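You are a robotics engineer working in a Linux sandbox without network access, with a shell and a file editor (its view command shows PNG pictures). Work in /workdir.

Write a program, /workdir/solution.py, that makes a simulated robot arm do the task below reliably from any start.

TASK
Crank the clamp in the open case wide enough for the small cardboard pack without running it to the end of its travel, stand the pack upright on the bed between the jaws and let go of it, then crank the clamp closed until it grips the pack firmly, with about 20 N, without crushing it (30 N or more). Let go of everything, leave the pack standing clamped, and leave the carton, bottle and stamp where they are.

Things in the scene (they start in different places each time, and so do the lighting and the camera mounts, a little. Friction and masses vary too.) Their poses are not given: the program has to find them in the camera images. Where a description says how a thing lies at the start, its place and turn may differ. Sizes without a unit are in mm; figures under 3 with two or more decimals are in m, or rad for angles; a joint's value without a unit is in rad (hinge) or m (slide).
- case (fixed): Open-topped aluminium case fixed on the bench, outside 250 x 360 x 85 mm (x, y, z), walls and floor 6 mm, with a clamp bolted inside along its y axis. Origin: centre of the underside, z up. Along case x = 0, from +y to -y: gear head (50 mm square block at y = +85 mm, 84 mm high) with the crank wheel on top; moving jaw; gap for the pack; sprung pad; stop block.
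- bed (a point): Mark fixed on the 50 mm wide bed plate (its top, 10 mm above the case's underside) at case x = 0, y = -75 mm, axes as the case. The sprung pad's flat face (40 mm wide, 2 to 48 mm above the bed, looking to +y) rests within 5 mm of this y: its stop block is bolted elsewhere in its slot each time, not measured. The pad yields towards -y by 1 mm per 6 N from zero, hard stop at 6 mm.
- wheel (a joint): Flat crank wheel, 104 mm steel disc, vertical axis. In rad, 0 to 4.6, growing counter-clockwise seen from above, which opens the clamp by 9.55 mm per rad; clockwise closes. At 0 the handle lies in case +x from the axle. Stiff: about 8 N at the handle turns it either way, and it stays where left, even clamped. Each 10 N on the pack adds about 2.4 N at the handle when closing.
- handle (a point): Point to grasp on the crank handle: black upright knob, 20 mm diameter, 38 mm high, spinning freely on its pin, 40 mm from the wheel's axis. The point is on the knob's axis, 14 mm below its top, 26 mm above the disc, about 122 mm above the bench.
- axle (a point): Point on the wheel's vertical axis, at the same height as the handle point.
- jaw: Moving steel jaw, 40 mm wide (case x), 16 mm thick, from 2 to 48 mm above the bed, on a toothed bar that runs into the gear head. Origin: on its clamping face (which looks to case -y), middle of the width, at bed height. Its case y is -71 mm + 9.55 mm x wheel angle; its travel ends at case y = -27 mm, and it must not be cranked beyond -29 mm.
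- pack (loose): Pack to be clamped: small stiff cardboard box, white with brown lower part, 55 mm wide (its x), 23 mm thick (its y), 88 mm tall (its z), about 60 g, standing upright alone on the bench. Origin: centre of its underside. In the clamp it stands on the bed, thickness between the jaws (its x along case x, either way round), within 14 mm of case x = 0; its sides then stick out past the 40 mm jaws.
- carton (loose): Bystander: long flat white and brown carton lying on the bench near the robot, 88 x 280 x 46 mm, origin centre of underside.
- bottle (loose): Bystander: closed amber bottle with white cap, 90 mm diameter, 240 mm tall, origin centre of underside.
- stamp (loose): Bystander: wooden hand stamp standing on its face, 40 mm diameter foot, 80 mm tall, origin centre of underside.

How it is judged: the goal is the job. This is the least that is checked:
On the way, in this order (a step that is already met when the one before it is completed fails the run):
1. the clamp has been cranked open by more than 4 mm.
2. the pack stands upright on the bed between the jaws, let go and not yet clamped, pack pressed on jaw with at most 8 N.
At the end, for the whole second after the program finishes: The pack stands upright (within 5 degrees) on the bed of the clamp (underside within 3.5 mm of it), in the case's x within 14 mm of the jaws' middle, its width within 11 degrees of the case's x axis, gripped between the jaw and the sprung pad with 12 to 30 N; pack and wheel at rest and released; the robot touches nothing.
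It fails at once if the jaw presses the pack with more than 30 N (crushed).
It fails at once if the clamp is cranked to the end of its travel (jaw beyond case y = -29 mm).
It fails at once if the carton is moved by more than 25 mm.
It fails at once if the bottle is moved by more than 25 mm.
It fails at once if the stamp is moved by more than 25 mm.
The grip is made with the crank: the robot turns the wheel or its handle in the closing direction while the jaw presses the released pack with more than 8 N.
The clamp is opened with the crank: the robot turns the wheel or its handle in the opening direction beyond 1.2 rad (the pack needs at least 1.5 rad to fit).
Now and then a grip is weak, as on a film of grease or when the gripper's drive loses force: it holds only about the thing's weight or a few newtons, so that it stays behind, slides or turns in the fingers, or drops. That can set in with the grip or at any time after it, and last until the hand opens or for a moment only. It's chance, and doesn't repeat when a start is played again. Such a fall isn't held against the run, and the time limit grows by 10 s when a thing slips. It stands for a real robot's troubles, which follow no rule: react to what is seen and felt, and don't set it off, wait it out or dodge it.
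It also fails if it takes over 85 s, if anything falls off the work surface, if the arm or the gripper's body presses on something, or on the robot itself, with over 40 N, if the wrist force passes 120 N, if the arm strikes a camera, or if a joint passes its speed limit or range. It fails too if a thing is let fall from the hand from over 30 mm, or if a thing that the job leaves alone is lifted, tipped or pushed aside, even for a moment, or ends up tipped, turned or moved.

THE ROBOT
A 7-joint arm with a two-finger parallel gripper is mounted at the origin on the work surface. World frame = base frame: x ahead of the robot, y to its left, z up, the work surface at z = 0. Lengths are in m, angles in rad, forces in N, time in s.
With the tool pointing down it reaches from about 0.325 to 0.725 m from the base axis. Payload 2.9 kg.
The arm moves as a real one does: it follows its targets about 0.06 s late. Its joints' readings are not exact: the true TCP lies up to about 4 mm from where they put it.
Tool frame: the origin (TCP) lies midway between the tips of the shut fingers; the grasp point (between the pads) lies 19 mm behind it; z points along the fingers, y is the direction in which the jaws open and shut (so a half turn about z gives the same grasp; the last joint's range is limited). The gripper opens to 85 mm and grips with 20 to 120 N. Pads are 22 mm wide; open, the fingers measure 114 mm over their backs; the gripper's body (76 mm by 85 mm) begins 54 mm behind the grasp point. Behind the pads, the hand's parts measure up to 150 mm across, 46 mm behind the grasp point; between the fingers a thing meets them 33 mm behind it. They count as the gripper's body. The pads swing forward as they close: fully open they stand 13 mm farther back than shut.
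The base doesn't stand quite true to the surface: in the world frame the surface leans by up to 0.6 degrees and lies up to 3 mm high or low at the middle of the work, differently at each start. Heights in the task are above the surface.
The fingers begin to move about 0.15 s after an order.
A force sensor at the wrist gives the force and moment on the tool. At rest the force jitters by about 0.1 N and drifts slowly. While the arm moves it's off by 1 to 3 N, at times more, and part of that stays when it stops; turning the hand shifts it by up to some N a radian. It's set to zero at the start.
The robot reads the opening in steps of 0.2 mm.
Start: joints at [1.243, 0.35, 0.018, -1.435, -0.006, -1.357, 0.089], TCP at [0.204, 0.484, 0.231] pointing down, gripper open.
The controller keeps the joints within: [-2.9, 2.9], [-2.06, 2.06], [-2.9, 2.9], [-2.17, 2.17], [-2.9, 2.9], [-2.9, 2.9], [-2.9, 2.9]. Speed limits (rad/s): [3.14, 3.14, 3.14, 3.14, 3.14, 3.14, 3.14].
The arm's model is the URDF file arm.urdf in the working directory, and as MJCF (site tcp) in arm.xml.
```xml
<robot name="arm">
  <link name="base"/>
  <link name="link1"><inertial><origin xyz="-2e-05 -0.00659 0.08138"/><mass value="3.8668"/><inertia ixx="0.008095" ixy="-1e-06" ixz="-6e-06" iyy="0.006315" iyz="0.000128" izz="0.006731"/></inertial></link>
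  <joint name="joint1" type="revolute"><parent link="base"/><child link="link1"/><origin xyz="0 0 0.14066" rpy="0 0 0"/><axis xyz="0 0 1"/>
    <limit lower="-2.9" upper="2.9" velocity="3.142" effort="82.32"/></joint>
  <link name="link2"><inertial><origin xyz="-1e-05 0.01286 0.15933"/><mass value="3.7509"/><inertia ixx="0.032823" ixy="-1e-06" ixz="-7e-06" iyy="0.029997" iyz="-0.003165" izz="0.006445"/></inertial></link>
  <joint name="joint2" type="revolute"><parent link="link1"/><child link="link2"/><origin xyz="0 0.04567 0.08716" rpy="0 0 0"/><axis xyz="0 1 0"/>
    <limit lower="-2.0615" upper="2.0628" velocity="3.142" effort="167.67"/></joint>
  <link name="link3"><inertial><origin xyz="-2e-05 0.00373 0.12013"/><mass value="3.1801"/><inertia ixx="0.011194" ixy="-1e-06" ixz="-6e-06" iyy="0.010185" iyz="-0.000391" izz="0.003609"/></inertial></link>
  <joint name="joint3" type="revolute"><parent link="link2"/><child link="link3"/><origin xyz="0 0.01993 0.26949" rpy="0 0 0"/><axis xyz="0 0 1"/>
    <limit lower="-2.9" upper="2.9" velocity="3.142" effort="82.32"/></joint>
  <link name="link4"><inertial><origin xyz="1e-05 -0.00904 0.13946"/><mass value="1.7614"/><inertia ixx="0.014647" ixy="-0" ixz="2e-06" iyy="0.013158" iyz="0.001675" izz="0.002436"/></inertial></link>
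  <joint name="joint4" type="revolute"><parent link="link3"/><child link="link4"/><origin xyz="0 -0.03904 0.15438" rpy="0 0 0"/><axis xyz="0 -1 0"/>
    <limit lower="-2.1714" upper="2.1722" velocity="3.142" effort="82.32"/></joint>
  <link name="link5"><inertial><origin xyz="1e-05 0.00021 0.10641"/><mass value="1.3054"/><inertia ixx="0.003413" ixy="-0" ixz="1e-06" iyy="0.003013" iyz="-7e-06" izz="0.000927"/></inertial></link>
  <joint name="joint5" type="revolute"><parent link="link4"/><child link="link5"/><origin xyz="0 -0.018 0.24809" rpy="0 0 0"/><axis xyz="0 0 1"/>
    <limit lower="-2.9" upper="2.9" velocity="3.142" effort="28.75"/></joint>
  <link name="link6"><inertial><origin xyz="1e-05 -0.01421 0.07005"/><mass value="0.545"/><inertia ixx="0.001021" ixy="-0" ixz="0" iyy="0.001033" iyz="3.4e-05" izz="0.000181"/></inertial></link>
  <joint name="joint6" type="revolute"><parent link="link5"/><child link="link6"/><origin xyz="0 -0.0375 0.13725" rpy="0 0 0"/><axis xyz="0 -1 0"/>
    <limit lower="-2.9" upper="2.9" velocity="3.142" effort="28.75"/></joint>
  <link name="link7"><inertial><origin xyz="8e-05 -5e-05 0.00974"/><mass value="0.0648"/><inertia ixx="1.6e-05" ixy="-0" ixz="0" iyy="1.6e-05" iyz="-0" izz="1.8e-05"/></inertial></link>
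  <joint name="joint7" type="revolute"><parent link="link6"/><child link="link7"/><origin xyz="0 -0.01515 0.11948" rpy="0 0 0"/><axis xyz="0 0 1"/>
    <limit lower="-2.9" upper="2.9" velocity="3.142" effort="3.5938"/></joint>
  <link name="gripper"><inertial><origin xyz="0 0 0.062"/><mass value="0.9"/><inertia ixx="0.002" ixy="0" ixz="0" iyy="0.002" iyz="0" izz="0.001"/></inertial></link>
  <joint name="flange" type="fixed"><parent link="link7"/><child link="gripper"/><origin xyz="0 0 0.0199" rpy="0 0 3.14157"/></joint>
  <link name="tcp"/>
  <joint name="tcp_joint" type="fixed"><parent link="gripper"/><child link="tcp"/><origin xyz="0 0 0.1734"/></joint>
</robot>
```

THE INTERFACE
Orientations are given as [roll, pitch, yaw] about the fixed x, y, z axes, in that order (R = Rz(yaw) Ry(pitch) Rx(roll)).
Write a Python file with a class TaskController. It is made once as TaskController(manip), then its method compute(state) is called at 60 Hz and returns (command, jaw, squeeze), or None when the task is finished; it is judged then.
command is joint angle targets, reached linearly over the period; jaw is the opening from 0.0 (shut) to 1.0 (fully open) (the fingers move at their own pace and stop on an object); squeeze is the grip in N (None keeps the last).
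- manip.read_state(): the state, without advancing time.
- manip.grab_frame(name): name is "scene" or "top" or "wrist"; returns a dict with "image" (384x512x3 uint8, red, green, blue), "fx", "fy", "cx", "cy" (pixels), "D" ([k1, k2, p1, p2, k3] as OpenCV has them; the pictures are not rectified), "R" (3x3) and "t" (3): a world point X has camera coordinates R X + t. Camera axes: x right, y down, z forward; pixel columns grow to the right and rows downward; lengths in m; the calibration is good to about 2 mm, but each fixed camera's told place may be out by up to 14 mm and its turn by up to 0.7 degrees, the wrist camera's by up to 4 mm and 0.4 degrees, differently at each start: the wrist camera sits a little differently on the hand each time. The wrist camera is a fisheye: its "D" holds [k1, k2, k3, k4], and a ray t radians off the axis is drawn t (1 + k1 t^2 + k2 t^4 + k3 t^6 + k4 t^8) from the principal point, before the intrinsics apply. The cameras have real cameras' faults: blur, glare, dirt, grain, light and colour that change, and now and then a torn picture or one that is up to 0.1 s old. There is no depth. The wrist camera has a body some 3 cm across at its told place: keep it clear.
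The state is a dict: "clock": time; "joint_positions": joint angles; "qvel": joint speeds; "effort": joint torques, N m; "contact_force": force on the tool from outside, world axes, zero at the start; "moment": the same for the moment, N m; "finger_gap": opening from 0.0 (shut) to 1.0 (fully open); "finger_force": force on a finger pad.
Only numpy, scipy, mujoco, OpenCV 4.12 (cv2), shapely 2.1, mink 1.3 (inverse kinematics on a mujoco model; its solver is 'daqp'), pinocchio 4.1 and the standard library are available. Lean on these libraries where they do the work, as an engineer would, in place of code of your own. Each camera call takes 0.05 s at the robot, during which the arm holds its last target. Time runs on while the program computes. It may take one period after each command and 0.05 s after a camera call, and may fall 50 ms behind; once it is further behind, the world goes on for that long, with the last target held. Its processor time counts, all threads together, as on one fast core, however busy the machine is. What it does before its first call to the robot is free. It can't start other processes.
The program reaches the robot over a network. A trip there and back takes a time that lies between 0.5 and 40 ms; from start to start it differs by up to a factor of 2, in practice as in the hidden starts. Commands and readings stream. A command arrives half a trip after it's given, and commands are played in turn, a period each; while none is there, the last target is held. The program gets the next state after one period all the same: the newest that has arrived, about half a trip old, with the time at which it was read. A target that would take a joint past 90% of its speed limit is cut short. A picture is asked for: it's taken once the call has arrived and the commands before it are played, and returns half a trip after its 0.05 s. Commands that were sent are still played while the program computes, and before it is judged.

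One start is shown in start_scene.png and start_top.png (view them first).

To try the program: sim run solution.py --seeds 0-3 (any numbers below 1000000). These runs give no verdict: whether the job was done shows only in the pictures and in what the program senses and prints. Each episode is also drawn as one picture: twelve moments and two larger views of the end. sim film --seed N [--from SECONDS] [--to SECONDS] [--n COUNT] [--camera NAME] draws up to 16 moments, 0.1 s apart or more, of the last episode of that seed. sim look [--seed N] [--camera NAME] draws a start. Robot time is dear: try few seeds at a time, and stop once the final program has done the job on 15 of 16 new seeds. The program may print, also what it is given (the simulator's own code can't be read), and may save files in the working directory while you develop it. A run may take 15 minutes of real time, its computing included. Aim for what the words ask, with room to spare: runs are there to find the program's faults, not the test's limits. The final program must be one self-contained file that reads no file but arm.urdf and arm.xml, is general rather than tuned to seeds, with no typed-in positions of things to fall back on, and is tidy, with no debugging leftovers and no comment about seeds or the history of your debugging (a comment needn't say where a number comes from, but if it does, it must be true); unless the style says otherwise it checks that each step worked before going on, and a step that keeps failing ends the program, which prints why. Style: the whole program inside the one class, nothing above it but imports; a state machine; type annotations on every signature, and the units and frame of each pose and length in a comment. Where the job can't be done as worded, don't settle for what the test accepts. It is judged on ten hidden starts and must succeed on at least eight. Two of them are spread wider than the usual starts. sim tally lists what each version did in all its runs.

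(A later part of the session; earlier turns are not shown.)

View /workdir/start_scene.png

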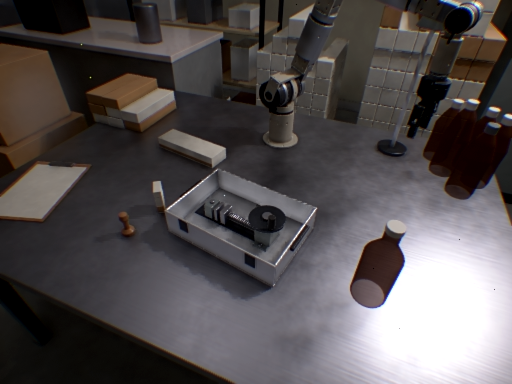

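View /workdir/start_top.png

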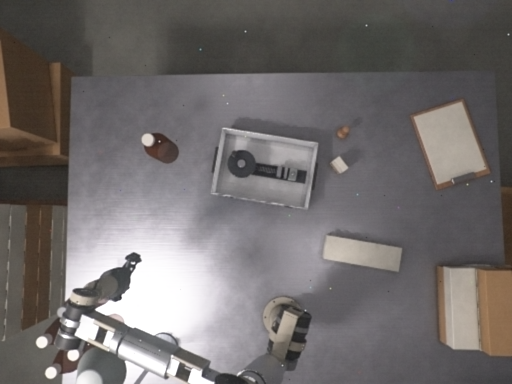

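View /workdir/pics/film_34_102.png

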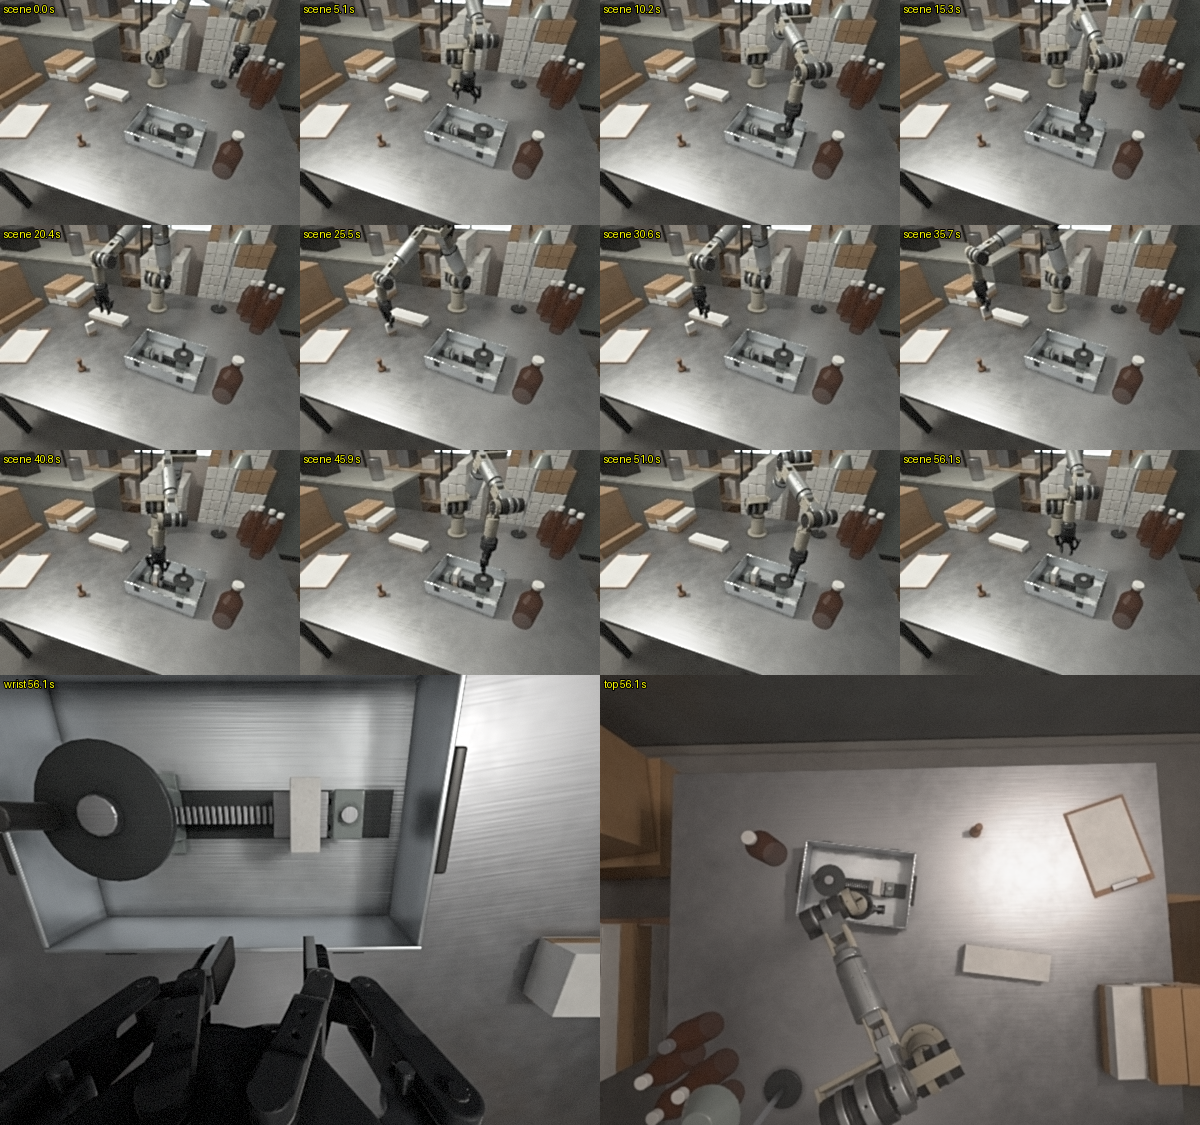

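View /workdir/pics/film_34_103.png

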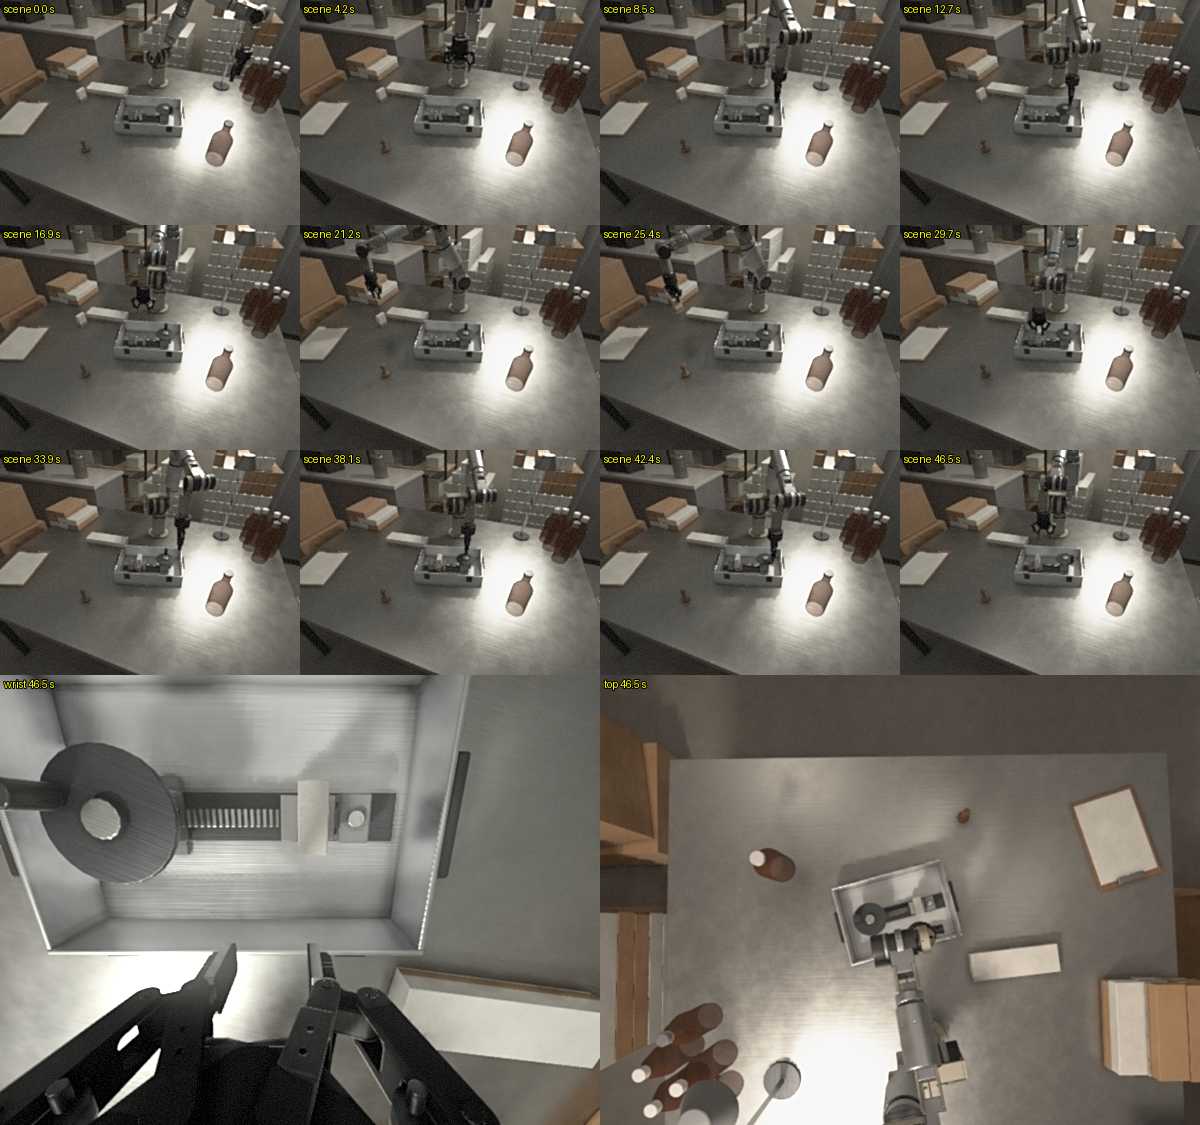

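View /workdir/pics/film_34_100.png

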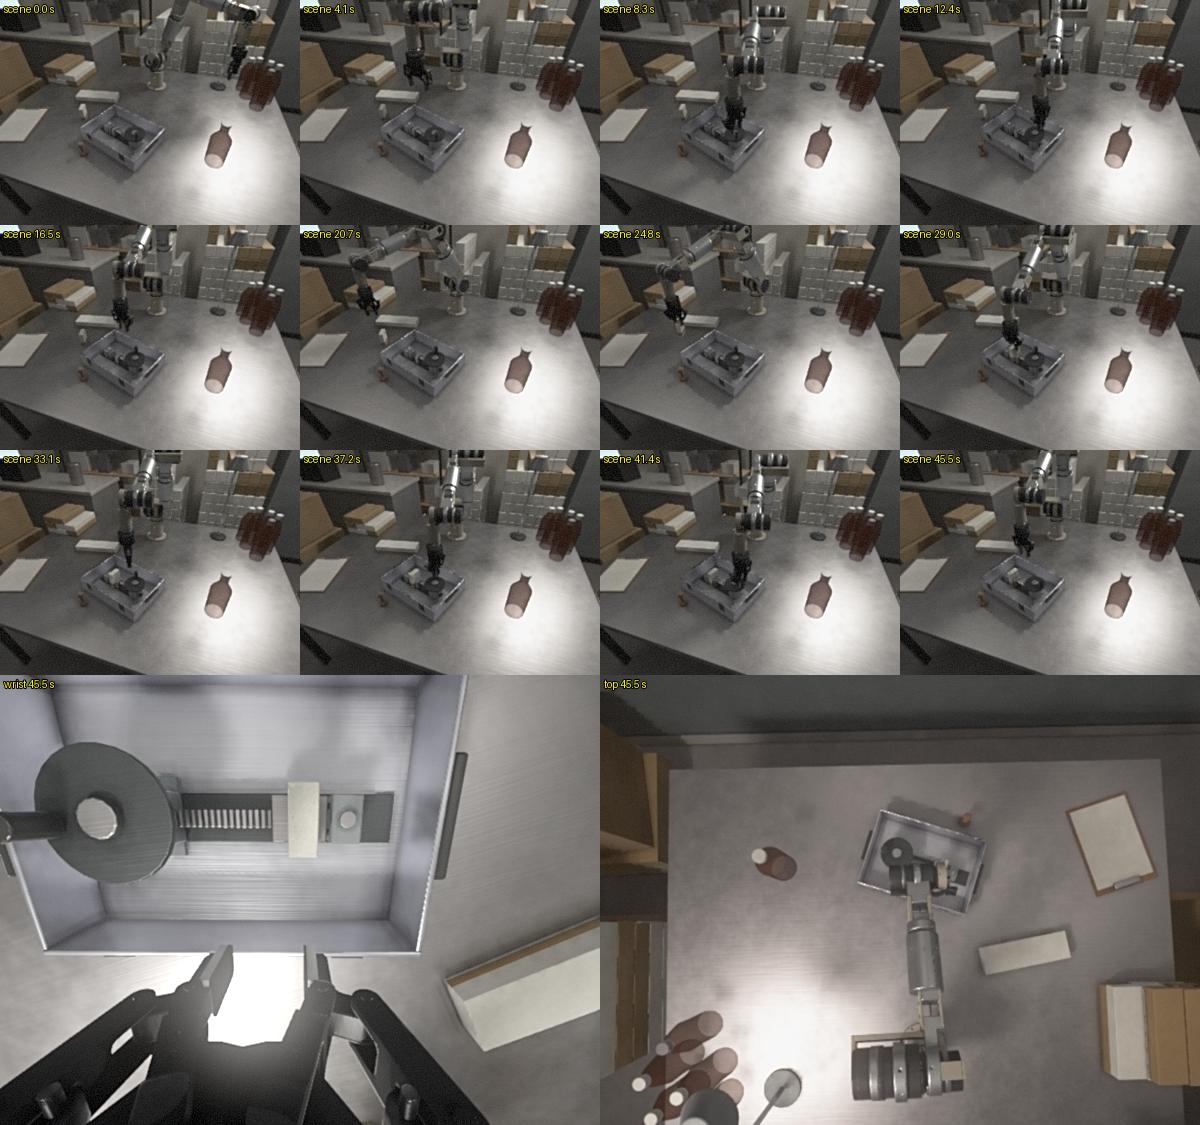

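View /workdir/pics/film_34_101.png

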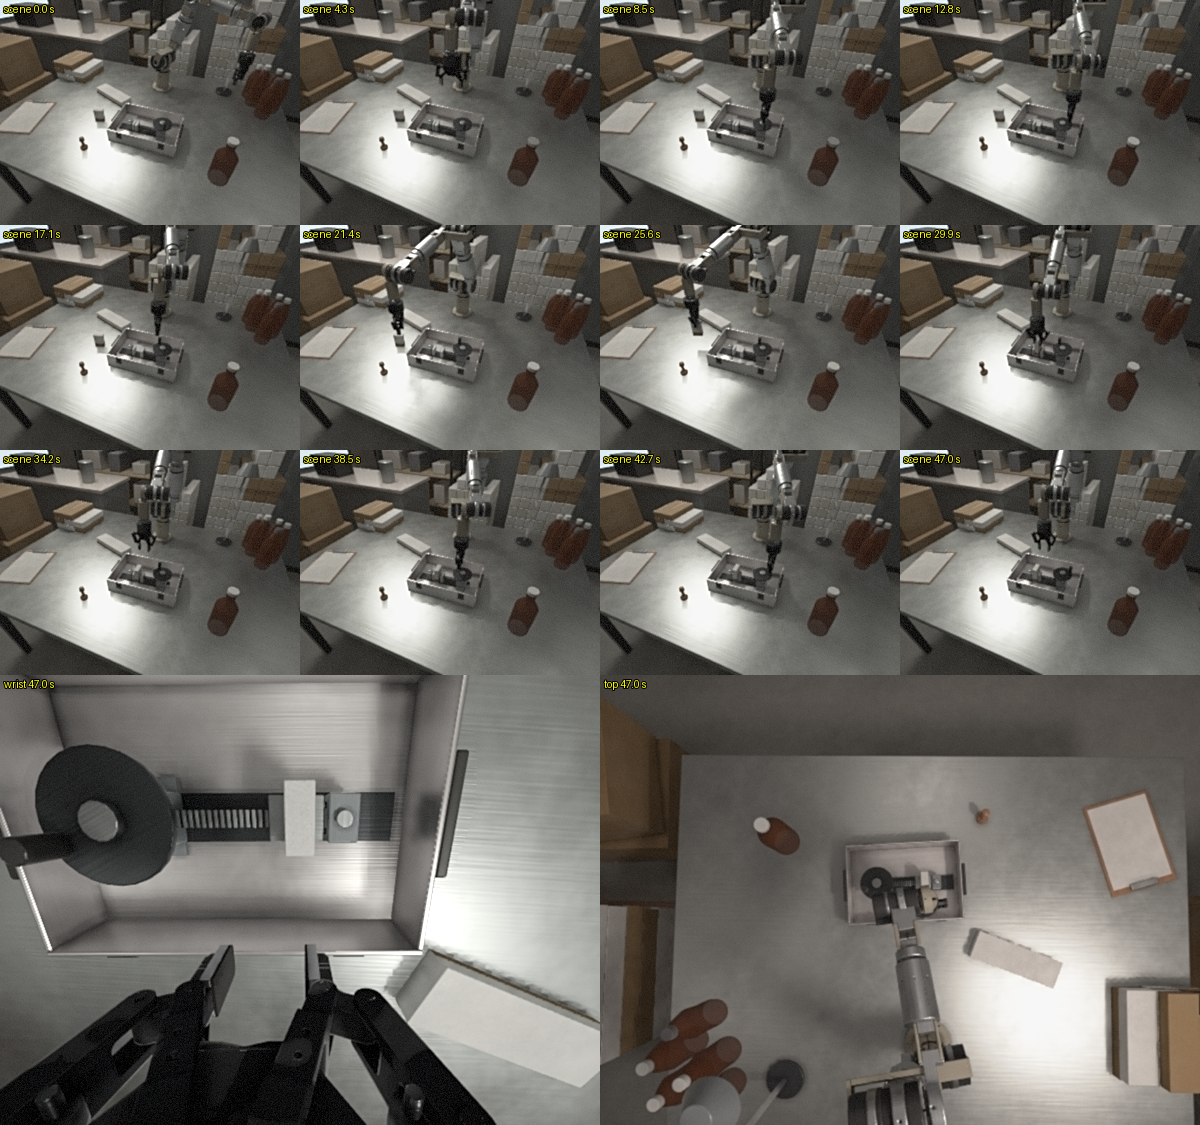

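```bash
cd /workdir && sim run solution.py --seeds 104-107
```

```text
seed 104: ran (46.57 s, 0.42 s of it while the program computed)
  peaks (forces smoothed over 0.04 s; joint_speed as a share of its limit): {'wrist_N': 15.49, 'joint_speed': 0.78}
  printed:
    Done at 45.1 s: the pack is held with 20.5 N.
seed 105: ran (45.53 s, 0.45 s of it while the program computed)
  peaks (forces smoothed over 0.04 s; joint_speed as a share of its limit): {'wrist_N': 14.06, 'joint_speed': 0.79}
  printed:
    Done at 44.0 s: the pack is held with 19.6 N.
seed 106: ran (55.91 s, 0.46 s of it while the program computed)
  peaks (forces smoothed over 0.04 s; joint_speed as a share of its limit): {'wrist_N': 14.69, 'joint_speed': 0.79}
  printed:
    46.0 s, CHECK_GRIP: the pack is held with 25 N
    Done at 54.4 s: the pack is held with 18.8 N.
seed 107: ran (45.17 s, 0.56 s of it while the program computed)
  peaks (forces smoothed over 0.04 s; joint_speed as a share of its limit): {'wrist_N': 15.14, 'joint_speed': 0.79}
  printed:
    Done at 43.7 s: the pack is held with 20.2 N.
seed 104 drawn, picture: /workdir/pics/film_38_104.png
seed 105 drawn, picture: /workdir/pics/film_38_105.png
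seed 106 drawn, picture: /workdir/pics/film_38_106.png
seed 107 drawn, picture: /workdir/pics/film_38_107.png
4 run
```

View /workdir/pics/film_38_106.png

```bash
cd /workdir && cat dev/tail.py; cat dev/replay.py; cat dev/t15.py; ls dev/data | tail -40
```

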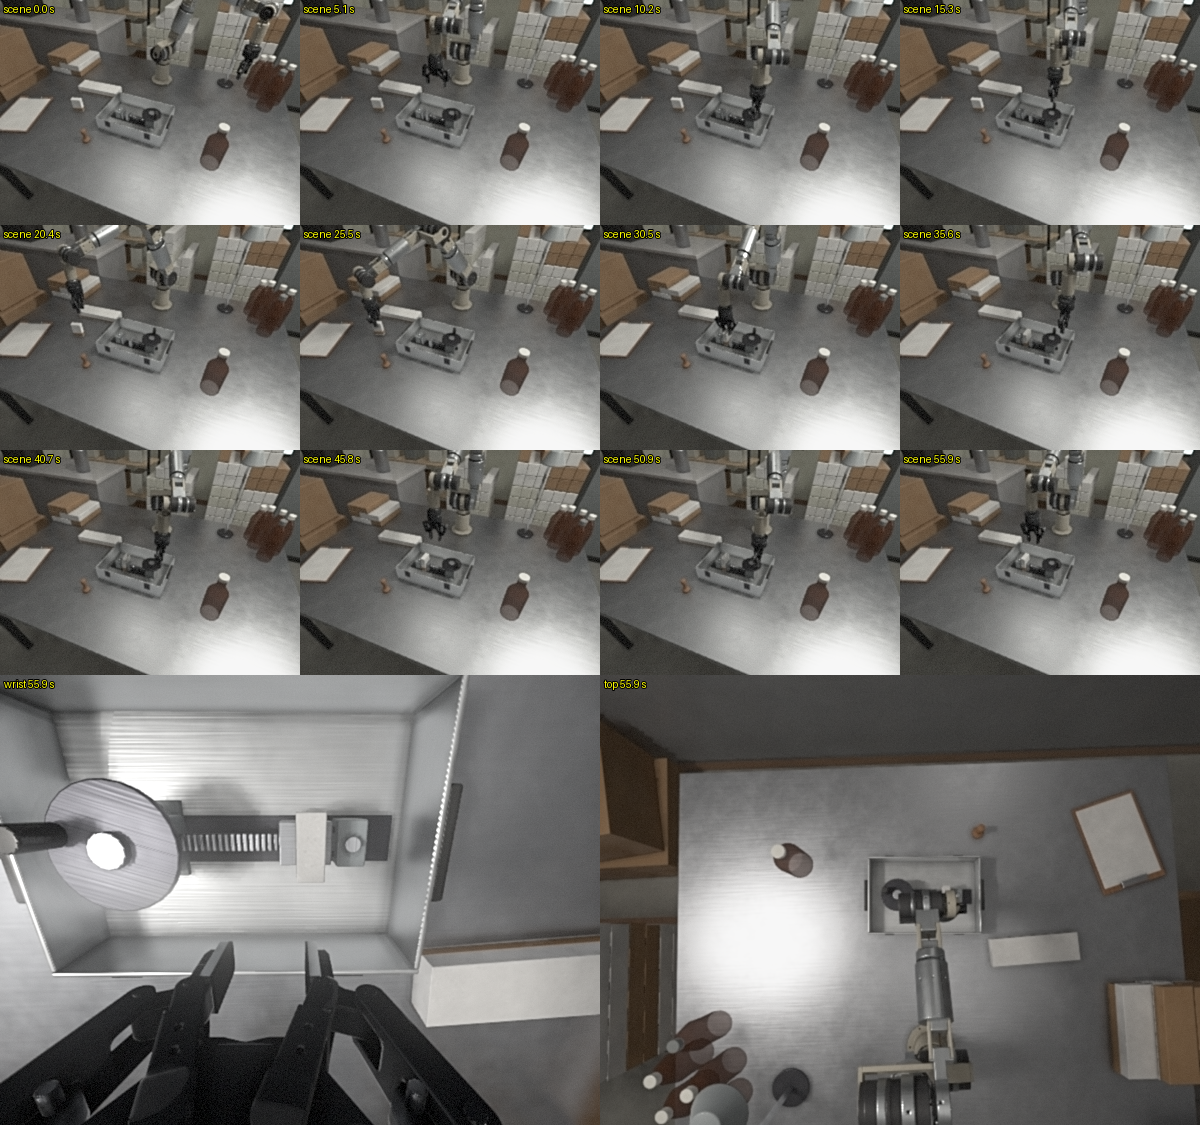

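```text


import pickle as _pk, time as _time, glob as _glob
_Base=TaskController
class TaskController(_Base):
    def __init__(s,manip):
        s.rec=[];s.log=[];s.fits=[];s.cur='';s.slow=0
        super().__init__(manip)
        for st in s.State:
            n='_'+st.name.lower()
            if hasattr(s,n): setattr(s,n,s._wrap(st.name,getattr(s,n)))
    def _wrap(s,name,f):
        def g():
            s.cur=name;t=s.state['clock']
            try: r=yield from f()
            finally:
                c=s.clamp
                print(f"  {name} {t:.1f}-{s.state['clock']:.1f} ang {c[6]:.3f} jaw {1e3*c[7]:.2f} (by ang {-71+9.55*c[6]:.2f}) pad {1e3*c[8]:.2f} p-b {1e3*(c[8]-c[9]):.2f} gap {1e3*(c[7]-c[8]):.2f} q",[round(q,2) for q in s.fits]);s.fits=[]
                if name=='SURVEY_CLAMP': print('    case',c[:6].round(4),'mount',s.mounts['wrist'].round(4))
                if name=='FIND_PACK': print('    pack',s.pack.round(4))
            return r
        return g
    def _fit(s,*a,**k):
        r=super()._fit(*a,**k);s.fits.append(r[1]);return r
    def _picture(s,camera,*a,**k):
        grab=s.manip.grab_frame;fr=[]
        class M:
            def grab_frame(_,n): fr.append(grab(n));return fr[-1]
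        m=s.manip;s.manip=M()
        try: v=super()._picture(camera,*a,**k)
        finally: s.manip=m
        s.rec.append(dict(cam=camera,frames=fr,state=s.cur,t=s.state['clock'],hand=s.hand.copy(),clamp=s.clamp.copy(),pack=s.pack.copy(),mount=s.mounts[camera].copy(),joints=s.state['joint_positions']));return v
    def compute(s,state):
        err=None
        try: r=super().compute(state)
        except Exception:
            import traceback;print(traceback.format_exc());r=None
        s.log.append((state,s.hand.copy(),s.joints.copy(),s.opening,s.cur,s.clamp.copy()))
        if r is None or (state['clock']>84 and not s.slow):
            s.slow=1;n=f'dev/data/r_{TAG}_{s.clamp[0]:.2f}_{s.clamp[1]:.2f}.pkl';_pk.dump((s.rec,s.log),open(n,'wb'));print('  saved',n)
        return r
    def _band_in_hand(s):
        b=super()._band_in_hand();print(f"    band {1e3*b:.1f} ff {s.state['finger_force']:.1f} gap {85*s.state['finger_gap']:.1f}");return b
    def _check_grip(s):
        try: return (yield from super()._check_grip())
        finally: print('    by jaw/pad N',((s.unloaded-s._from_bolt()-[s.play,0])*6000).round(1),'by pack',round(6000*(s.clamp[9]+s.unloaded[1]-s._to_local(s.clamp,s.pack[:3])[1]+.0115),1),'drag',round(s.drag,2),'pack',(1e3*s._to_local(s.clamp,s.pack[:3])).round(1))
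from off import *
import sys
for p in sys.argv[1:]:
    R,L=pickle.load(open(p,'rb'));c=C();o=[]
    V=lambda r:c.View(r['frames'],c.mounts[r['cam']])
    fp=[r for r in R if r['state']=='FIND_PACK'];r=fp[0];c.clamp=r['clamp'].copy();c.mounts['wrist'][:]=r['mount'];c.fixed_views=[V(R[0]),V(R[1])]
    sc=c._scan_pack;last=[];c._scan_pack=lambda *a:(last.append(sc(*a)),last[-1])[1]
    t=time.time();g=c._guess_pack();t=time.time()-t;gs=[round(s,2) for _,s in last[-1]]
    W=[V(r) for r in fp[:2]];f=c._scan_pack(W,g[0][:3]+c._grid(.036,.003),c._turns(0))[0];pk,q=c._fit(W,c._pack_edges,f[0],[.004]*3+[0,0,.15],(5,3,2))
    b=c.bystanders;b=b[b[:,1]<0.2]
    s=f"{p[9:]:22} guess {gs} {t:.1f}s err {1e3*np.linalg.norm(g[0][:2]-pk[:2]):.0f} scan {f[1]:.2f} q {q:.2f} dz {1e3*(pk[2]-c._to_world(c.clamp,c._to_local(c.clamp,pk[:3])*[1,1,0])[2]):.1f}/{1e3*(pk[2]-c.clamp[2]):.1f} stamp {len(b)} {b.mean(0)[:2].round(2) if len(b) else ''} {np.ptp(b,axis=0)[:2].round(2) if len(b) else ''}"
    op=[r for r in R if r['state']=='CHECK_OPENING'][-1];c._measure_jaws(V(op),None);c.play=c._gap()-.023
    for r in R:
        if r['state'] in('CHECK_PLACING','CHECK_GRIP'):
            c.clamp=r['clamp'].copy();c.q=[];v=V(r);c.pack_in_clamp=c._find_seated_pack(v);c._measure_jaws(v,None)
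            if r['state']=='CHECK_PLACING': c.unloaded=c._from_bolt();s+=f' | seat q {c.q[0]}'
            else: s+=f" {c.q[0]} {(np.r_[c.unloaded-c._from_bolt()-[c.play,0],c.clamp[9]+c.unloaded[1]-c._to_local(c.clamp,c.pack[:3])[1]+.0115]*6000).round(1)}"
    print(s)
from pl import *
D=load(sys.argv[1],float(sys.argv[2]),float(sys.argv[3]));t=D['t']
plot([('ff',[(t,D['ff'])]),('gap',[(t,np.clip(D['gap'],15,27))]),('F',[(t,D['F'][:,k]) for k in range(3)]),('z',[(t,D['pl'][:,2])])],'/tmp/p.png')
fit.pkl
p1.pkl
p2_0.428_0.122.pkl
p2_0.489_0.032.pkl
p2_0.607_0.173.pkl
p2_0.617_-0.008.pkl
p2_0.617_-0.033.pkl
p2_0.628_0.180.pkl
r_a_0.59_0.10.pkl
r_b_0.59_0.10.pkl
r_c_0.42_0.09.pkl
r_c_0.44_-0.01.pkl
r_c_0.51_0.09.pkl
r_c_0.66_0.13.pkl
r_d_0.44_0.12.pkl
r_d_0.50_0.13.pkl
r_d_0.60_0.17.pkl
r_d_0.63_0.17.pkl
r_f1_0.50_0.15.pkl
r_f2_0.65_0.01.pkl
r_f3_0.50_0.15.pkl
r_g1_0.53_0.16.pkl
r_g2_0.56_0.12.pkl
r_g3_0.56_0.07.pkl
r_h1_0.53_0.16.pkl
r_h2_0.58_0.14.pkl
r_i1_0.58_0.14.pkl
r_i2_0.56_0.13.pkl
r_i3_0.63_0.02.pkl
r_j1_0.58_0.14.pkl
r_k1_0.55_0.08.pkl
```

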